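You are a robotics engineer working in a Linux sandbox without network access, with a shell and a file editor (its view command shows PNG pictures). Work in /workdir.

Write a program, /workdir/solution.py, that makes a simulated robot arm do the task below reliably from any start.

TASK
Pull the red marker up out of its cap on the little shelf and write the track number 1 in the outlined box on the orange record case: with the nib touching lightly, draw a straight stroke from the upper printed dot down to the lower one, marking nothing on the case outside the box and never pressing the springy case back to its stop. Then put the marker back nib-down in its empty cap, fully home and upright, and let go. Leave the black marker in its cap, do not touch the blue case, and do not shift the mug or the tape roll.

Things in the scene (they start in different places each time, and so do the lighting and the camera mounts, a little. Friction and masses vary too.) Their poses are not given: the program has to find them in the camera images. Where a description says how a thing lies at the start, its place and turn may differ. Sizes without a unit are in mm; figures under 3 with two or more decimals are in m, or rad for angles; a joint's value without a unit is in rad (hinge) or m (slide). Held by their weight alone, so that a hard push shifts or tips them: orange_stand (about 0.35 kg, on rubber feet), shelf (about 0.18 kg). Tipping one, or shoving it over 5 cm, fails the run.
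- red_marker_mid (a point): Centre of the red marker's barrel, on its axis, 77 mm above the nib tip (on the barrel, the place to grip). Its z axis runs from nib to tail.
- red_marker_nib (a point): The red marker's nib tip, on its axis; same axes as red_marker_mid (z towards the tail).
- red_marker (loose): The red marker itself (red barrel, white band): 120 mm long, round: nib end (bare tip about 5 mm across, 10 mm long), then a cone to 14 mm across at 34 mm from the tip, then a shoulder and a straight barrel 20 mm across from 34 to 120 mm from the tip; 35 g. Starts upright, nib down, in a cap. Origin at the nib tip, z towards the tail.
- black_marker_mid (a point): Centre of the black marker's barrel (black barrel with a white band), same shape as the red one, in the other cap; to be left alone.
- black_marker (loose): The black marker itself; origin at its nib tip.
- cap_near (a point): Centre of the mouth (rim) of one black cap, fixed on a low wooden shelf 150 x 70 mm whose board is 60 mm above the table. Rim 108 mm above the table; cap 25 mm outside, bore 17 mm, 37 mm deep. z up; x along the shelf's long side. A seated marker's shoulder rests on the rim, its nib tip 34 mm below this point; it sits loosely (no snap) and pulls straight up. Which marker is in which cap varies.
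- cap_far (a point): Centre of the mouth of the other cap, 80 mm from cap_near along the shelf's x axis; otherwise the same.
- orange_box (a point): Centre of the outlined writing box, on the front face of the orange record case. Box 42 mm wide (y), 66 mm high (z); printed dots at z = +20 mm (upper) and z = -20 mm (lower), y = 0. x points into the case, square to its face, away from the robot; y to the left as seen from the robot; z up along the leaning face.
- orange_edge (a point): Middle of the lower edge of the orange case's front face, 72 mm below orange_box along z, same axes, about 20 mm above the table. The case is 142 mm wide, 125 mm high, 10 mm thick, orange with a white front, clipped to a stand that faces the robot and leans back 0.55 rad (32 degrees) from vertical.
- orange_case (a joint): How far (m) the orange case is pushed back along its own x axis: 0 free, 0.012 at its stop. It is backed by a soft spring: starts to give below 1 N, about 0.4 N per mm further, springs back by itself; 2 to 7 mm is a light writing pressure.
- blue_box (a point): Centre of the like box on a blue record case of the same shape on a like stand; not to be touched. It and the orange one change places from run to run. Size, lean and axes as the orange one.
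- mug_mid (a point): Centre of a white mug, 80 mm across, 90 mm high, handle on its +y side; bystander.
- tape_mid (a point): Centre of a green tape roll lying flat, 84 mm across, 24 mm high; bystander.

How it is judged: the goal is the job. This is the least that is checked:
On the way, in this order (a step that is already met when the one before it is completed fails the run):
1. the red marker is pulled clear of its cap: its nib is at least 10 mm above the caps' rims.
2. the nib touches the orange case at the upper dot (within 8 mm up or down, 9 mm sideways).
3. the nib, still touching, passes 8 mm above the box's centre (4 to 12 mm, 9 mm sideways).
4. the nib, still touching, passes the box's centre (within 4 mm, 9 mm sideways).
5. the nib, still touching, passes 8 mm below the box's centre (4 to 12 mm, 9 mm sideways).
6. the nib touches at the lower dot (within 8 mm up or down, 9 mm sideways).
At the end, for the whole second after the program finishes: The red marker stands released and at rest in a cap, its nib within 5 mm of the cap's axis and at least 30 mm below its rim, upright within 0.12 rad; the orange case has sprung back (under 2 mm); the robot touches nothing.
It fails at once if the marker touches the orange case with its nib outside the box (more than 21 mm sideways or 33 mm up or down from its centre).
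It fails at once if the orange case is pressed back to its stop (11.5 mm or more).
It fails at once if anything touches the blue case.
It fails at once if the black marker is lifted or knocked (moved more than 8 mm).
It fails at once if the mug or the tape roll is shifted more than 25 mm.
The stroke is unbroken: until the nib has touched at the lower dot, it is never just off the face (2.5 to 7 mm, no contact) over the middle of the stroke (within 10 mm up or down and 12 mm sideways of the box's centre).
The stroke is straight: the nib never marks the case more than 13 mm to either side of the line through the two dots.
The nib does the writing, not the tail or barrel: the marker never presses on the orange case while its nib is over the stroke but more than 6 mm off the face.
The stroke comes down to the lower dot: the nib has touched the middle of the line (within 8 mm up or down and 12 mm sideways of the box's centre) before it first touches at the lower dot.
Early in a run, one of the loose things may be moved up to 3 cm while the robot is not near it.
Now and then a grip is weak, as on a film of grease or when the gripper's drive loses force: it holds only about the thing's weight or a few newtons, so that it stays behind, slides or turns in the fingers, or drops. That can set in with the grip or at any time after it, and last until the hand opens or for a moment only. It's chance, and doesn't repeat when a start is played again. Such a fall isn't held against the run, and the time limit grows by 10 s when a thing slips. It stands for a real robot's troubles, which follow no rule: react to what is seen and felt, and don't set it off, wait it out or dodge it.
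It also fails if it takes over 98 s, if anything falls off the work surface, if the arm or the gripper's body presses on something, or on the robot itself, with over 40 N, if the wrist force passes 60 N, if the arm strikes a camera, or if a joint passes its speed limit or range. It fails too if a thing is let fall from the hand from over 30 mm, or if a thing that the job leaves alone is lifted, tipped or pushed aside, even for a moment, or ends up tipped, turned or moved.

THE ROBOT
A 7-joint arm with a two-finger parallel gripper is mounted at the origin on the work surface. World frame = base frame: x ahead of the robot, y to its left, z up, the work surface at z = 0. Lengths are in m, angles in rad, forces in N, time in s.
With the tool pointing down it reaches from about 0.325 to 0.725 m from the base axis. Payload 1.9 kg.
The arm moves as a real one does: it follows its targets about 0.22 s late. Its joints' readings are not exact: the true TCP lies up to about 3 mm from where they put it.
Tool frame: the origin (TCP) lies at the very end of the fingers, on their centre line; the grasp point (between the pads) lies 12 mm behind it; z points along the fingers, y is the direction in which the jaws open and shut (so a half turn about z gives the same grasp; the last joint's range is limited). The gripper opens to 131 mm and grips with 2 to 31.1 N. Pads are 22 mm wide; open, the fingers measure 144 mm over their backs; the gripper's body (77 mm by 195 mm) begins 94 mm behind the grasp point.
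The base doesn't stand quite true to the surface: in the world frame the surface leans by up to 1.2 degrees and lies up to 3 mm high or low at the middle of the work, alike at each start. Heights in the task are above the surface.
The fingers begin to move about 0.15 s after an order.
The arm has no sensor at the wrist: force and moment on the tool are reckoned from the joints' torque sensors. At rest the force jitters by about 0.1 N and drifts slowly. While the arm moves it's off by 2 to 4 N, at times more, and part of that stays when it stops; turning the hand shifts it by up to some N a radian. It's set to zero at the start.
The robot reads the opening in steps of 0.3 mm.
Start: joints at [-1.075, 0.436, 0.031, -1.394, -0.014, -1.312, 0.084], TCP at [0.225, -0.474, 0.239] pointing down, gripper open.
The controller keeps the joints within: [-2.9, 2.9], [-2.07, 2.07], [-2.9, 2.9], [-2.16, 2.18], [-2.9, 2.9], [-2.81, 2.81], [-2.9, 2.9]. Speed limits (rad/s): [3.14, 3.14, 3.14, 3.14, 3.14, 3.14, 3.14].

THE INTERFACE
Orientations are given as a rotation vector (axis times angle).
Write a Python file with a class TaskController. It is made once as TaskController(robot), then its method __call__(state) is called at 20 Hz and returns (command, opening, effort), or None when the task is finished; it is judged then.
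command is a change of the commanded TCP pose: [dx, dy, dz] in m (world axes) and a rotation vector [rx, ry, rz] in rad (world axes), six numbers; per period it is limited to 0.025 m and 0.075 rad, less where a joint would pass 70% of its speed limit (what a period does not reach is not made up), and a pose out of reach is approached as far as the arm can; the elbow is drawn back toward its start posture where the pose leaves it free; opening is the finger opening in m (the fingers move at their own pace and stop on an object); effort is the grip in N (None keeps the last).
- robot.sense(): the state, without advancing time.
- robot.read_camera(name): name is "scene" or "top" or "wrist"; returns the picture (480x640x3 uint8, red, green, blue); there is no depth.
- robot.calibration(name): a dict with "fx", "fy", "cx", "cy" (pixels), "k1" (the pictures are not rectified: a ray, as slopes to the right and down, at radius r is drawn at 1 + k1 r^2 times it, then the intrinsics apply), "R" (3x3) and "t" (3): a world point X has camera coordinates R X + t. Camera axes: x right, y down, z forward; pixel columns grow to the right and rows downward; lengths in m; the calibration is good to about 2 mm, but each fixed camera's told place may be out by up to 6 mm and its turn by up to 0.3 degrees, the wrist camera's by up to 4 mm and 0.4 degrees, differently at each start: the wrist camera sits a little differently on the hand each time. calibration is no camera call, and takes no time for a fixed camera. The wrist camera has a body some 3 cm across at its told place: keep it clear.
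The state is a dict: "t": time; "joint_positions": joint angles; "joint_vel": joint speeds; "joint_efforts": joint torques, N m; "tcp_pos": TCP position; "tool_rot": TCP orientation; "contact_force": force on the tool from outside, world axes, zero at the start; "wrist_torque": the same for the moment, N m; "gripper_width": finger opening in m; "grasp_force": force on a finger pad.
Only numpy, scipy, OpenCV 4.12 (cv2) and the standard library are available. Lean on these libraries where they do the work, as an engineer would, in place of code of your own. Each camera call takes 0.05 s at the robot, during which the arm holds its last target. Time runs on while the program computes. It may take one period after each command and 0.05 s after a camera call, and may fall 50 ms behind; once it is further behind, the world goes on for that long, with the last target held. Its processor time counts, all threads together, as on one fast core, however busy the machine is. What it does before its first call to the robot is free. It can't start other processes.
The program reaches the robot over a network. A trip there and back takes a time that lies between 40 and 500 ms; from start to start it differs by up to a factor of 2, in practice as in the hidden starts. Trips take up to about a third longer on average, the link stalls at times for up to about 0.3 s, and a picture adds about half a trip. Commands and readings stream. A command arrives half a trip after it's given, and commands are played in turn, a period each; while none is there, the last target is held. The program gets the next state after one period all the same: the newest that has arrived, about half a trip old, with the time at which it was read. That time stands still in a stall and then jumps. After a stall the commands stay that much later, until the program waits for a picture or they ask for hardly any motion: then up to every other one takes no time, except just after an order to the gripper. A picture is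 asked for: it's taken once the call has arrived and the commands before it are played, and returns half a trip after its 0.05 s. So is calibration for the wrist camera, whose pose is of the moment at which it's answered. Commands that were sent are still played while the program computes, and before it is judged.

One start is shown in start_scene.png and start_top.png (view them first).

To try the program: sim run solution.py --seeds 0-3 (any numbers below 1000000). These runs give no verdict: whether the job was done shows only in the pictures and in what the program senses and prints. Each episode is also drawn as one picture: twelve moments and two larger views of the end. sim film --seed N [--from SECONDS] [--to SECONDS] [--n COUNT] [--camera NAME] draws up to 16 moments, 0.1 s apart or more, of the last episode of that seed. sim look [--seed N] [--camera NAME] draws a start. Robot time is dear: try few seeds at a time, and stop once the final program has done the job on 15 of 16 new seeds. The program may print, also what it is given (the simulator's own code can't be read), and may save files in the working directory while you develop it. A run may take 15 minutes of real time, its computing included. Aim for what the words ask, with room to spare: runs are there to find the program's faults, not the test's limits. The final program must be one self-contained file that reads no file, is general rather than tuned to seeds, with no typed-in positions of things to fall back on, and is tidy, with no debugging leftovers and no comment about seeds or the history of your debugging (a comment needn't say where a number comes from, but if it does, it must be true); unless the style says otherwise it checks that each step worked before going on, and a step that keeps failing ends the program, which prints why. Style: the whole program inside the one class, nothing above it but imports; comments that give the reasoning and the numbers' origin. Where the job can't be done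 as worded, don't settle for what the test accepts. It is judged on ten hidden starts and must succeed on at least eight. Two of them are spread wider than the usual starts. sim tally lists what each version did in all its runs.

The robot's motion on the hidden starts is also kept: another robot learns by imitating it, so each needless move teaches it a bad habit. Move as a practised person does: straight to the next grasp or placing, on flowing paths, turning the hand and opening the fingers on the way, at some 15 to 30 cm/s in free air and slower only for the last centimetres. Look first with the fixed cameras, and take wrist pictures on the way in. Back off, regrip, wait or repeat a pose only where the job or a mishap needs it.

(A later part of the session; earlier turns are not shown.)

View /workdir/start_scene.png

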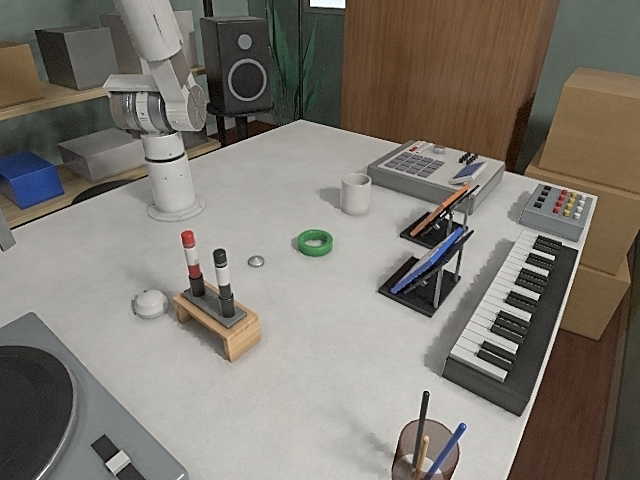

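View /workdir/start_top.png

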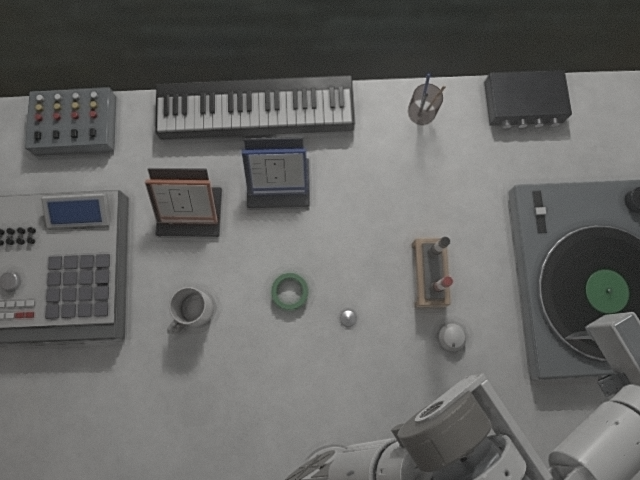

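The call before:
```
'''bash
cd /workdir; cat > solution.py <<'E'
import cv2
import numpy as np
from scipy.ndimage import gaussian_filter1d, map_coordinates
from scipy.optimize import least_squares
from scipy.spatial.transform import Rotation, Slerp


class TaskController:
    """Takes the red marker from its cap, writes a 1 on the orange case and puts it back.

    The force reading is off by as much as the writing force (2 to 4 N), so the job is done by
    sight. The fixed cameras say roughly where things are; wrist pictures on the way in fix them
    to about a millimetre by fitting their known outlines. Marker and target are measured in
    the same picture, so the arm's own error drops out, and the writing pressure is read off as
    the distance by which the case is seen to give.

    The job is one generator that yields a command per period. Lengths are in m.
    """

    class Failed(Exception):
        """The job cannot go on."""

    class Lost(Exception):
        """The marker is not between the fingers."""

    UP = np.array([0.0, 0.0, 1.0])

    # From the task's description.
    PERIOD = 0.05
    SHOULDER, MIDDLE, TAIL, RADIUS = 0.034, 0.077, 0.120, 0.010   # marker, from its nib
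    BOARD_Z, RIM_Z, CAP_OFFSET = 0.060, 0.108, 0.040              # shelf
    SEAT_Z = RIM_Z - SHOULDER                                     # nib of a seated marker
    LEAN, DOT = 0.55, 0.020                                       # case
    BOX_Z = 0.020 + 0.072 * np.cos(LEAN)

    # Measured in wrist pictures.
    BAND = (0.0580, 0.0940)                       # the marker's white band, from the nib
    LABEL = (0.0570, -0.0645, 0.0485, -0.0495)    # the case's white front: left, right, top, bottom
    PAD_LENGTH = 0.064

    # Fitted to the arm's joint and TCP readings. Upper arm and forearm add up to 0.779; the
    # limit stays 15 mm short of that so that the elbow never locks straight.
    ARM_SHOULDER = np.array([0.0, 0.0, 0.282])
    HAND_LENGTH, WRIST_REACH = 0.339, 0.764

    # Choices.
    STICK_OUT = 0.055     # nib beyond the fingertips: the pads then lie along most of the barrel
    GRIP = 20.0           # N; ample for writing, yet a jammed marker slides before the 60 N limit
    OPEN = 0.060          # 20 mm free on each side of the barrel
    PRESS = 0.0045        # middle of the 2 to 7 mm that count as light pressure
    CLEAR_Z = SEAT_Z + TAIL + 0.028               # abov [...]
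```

View /workdir/d/z.png

```text
   [ 0.0009  0.0015 -0.0046] 0.81 35ms [[0.44, 0.25, 0.25], [0.75, -0.25, 2.75]]
(array([ 0.466 , -0.1434,  0.06  ,  0.3   ,  0.    ,  0.    ]), 0.8257426544788884) (array([ 0.6234,  0.2419,  0.0814, -0.1   ,  0.55  ,  0.    ]), 0.8691874824840277) 0.11
   [ 0.0013 -0.0023 -0.003 ] 0.73 23ms [[0.12, 0.0, 2.0], [0.0, 0.0, -0.13]]
(array([ 0.573 , -0.3336,  0.06  ,  3.025 ,  0.    ,  0.    ]), 0.6938672538800871) (array([ 0.616 , -0.027 ,  0.0814,  0.275 ,  0.55  ,  0.    ]), 0.8380884352156255) 0.09
   [ 0.0002  0.0008 -0.0028] 0.63 20ms [[1.37, -0.12, 0.0], [-0.12, 0.13, -2.5]]
(array([ 0.5101, -0.2442,  0.06  , -3.175 ,  0.    ,  0.    ]), 0.8132472371343862) (array([ 0.6879,  0.2178,  0.0814, -0.075 ,  0.55  ,  0.    ]), 0.8882759728154482) 0.1
   [ 0.0009 -0.0015 -0.0023] 0.44 19ms [[2.0, 0.0, 0.06], [None, None, 0.0]]
(array([ 0.4394, -0.3147,  0.06  , -0.025 ,  0.    ,  0.    ]), 0.7566123753179317) (array([ 0.7187, -0.0452,  0.0814,  0.15  ,  0.55  ,  0.    ]), 0.8551025875522532) 0.09
   [ 0.0038  0.0006 -0.0009] 0.62 26ms [[0.88, 0.0, 0.13], [1.12, 0.0, 2.12]]
(array([ 0.6097, -0.2197,  0.06  ,  3.1   ,  0.    ,  0.    ]), 0.8319433970787169) (array([ 0.6553,  0.1679,  0.0814, -0.05  ,  0.55  ,  0.    ]), 0.8814943852511931) 0.1
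   [ 0.0059  0.0011 -0.0017] 0.71 25ms [[1.25, -0.12, 0.12], [-0.12, 0.12, -2.25]]
(array([ 0.4226, -0.1638,  0.06  , -0.05  ,  0.    ,  0.    ]), 0.8414578251653548) (array([0.5773, 0.0637, 0.0814, 0.    , 0.55  , 0.    ]), 0.8444737225668393) 0.08
   [ 0.0028  0.0015 -0.0063] 0.78 41ms [[0.87, 0.25, 0.25], [0.5, -0.25, 2.87]]
(array([ 0.5962, -0.3647,  0.06  ,  2.75  ,  0.    ,  0.    ]), 0.6853195746494969) (array([0.5393, 0.3208, 0.0814, 0.05  , 0.55  , 0.    ]), 0.8616844499778208) 0.08
   [ 0.0028 -0.0006 -0.0043] 0.73 29ms [[1.0, 0.25, 0.25], [0.37, -0.25, 2.63]]
(array([ 0.3496, -0.3228,  0.06  , -0.15  ,  0.    ,  0.    ]), 0.7934960865000242) (array([ 0.6305, -0.0453,  0.0814,  0.    ,  0.55  ,  0.    ]), 0.8598036955001147) 0.1
   [ 0.0008 -0.0015 -0.0022] 0.44 24ms [[2.0, 0.0, 0.0], [None, None, 0.0]]
pre
   [ 0.4396 -0.3121  0.0597 -0.0514] 0.87 27ms [[0.0, -0.13, 0.0, 0.0]]
   [ 0.4386 -0.3114  0.0708  0.0166  0.0009] 0.79 49ms [[-0.13], [0.38], [-0.88], [0.25], [0.75], [0.38]]
at
   [ 0.4389 -0.3126  0.0594 -0.0525] 0.88 23ms [[0.13, -0.13, 0.13, -0.12]]
   [ 0.4375 -0.312   0.0696  0.0035  0.0046] 0.88 35ms [[-0.38], [0.5], [-0.25], [0.12], [-0.12], [-0.31]]
grip
   [-0.0043  0.0018 -0.0041 -0.0001] 0.84 24ms [[-0.25], [0.5], [0.13], [0.0], [0.87], [-0.88]]
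lift
   [-0.0043  0.0018 -0.0042  0.0054] 0.82 25ms [[-0.13], [0.13], [0.12], [0.0], [0.87], [-0.88]]
   [ 0.4395 -0.3127  0.0598 -0.0506] 1.00 13ms [[0.0, None, 0.0, 0.0]]
high
   [-0.0042  0.0018 -0.0044  0.0063] 0.82 22ms [[0.0], [0.12], [0.12], [0.0], [1.5], [-0.75]]
   [ 0.4389 -0.3126  0.0608 -0.0519] 1.00 13ms [[0.12, -0.13, 0.13, 0.0]]
far
   [-0.0041  0.0018 -0.0046  0.0081] 0.80 20ms [[0.0], [0.0], [0.0], [0.0], [0.5], [-0.25]]
   [ 0.7426 -0.0544  0.0712  0.1242  0.5733 -0.0099] 0.97 23ms [[0.37, 0.0, None, -0.5], [0.5, 0.0, -0.12, -0.12]]
h50
   [-0.0042  0.0019 -0.0043  0.0063] 0.79 18ms [[-0.13], [0.12], [0.12], [0.0], [0.38], [-0.31]]
   [ 0.741  -0.0548  0.0736  0.1217  0.5656 -0.0133] 1.00 26ms [[-0.12, -0.06, -0.56, -0.62], [0.0, 0.0, 0.0, -0.25]]
h22
   [-0.0042  0.0019 -0.0045  0.0068] 0.88 20ms [[-0.12], [0.13], [0.06], [0.12], [0.56], [-0.5]]
   [ 0.7414 -0.0547  0.0748  0.121   0.561  -0.0147] 1.00 25ms [[-0.13, -0.12, None, -0.63], [-0.12, 0.0, 0.38, -0.13]]
h22l
   [-0.0044  0.002  -0.0041  0.0084] 0.84 22ms [[0.0], [0.12], [0.0], [0.0], [0.25], [-0.37]]
   [ 0.7407 -0.0552  0.075   0.1201  0.5691 -0.0145] 1.00 27ms [[-0.5, -0.06, -0.38, -0.63], [-0.25, 0.0, -0.37, -0.25]]
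back
   [-0.0042  0.0018 -0.0046  0.0081] 0.82 22ms [[-0.31], [0.13], [0.0], [0.0], [1.25], [-0.63]]
   [ 0.4392 -0.3127  0.0579 -0.0508] 1.00 13ms [[0.0, None, 0.0, 0.0]]
   [ 0.0036  0.0006 -0.0007] 0.59 14ms [[1.0, 0.0, 0.12], [1.25, 0.0, 1.75]]
pre
   [ 0.6227 -0.2223  0.0611  3.098 ] 0.68 11ms [[0.25, -0.25, 1.25, -0.56]]
   [ 0.6213 -0.2225  0.0745  0.0038  0.0039] 0.58 31ms [[0.0], [0.12], [0.0], [2.31], [0.87], [0.19]]
at
   [ 0.617  -0.2229  0.0526  3.0931] 0.61 13ms [[0.0, None, 0.0, 0.0]]
   [ 0.6175 -0.2225  0.063   0.0049  0.0066] 0.88 19ms [[-0.25], [0.37], [-0.12], [0.12], [0.12], [-0.31]]
grip
   [-0.0096 -0.0005  0.0087 -0.123 ] 0.53 22ms [[None], [-2.12], [-0.12], [0.12], [0.63], [-0.62]]
lift
   [-0.0097 -0.0004  0.0065 -0.071 ] 0.60 21ms [[0.0], [2.5], [0.0], [0.0], [1.0], [-0.13]]
   [ 0.6246 -0.2246  0.053   3.0877] 0.98 17ms [[0.0, 0.0, 0.0, None]]
high
   [-0.0098 -0.0002  0.0035 -0.004 ] 0.85 36ms [[-0.25], [0.13], [0.13], [0.0], [1.12], [-0.13]]
   [ 0.6226 -0.2237  0.0523  3.0907] 1.00 25ms [[0.0, 0.0, 0.0, None]]
far
   [-0.0093 -0.0003  0.0023  0.0012] 0.85 32ms [[-0.12], [0.12], [0.0], [0.0], [0.31], [-0.37]]
   [ 0.6828  0.1579  0.0661 -0.0685  0.5765 -0.0097] 1.00 36ms [[0.25, 0.12, None, -0.62], [0.31, 0.0, None, -0.25]]
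h50
   [-0.0093 -0.0002  0.0021  0.0044] 0.84 25ms [[-0.06], [0.0], [0.12], [0.0], [0.06], [-0.5]]
   [ 0.6816  0.158   0.0691 -0.0788  0.577  -0.0169] 1.00 37ms [[-0.25, -0.06, -0.37, -0.62], [-0.12, 0.0, -0.37, -0.25]]
h22
   [-0.0094 -0.0003  0.0023  0.0002] 0.88 27ms [[-0.12], [0.12], [0.12], [0.12], [0.12], [-0.5]]
   [ 0.6824  0.1591  0.0709 -0.0829  0.5594 -0.0209] 1.00 31ms [[-0.13, -0.13, -0.87, -0.62], [-0.13, 0.0, 0.06, -0.13]]
h22l
   [-0.0094 -0.0002  0.0024  0.003 ] 0.86 29ms [[-0.25], [0.13], [0.0], [0.12], [0.06], [-0.62]]
   [ 0.6824  0.1593  0.0717 -0.0805  0.5652 -0.0182] 1.00 41ms [[-0.63, -0.12, -0.44, -0.63], [-0.25, 0.0, -0.25, -0.13]]
back
   [-0.0098 -0.0003  0.0035 -0.0067] 0.88 27ms [[-0.19], [0.25], [0.13], [0.0], [1.0], [-0.13]]
   [ 0.6254 -0.2241  0.0516  3.0899] 0.98 23ms [[0.12, 0.0, 0.06, None]]
```

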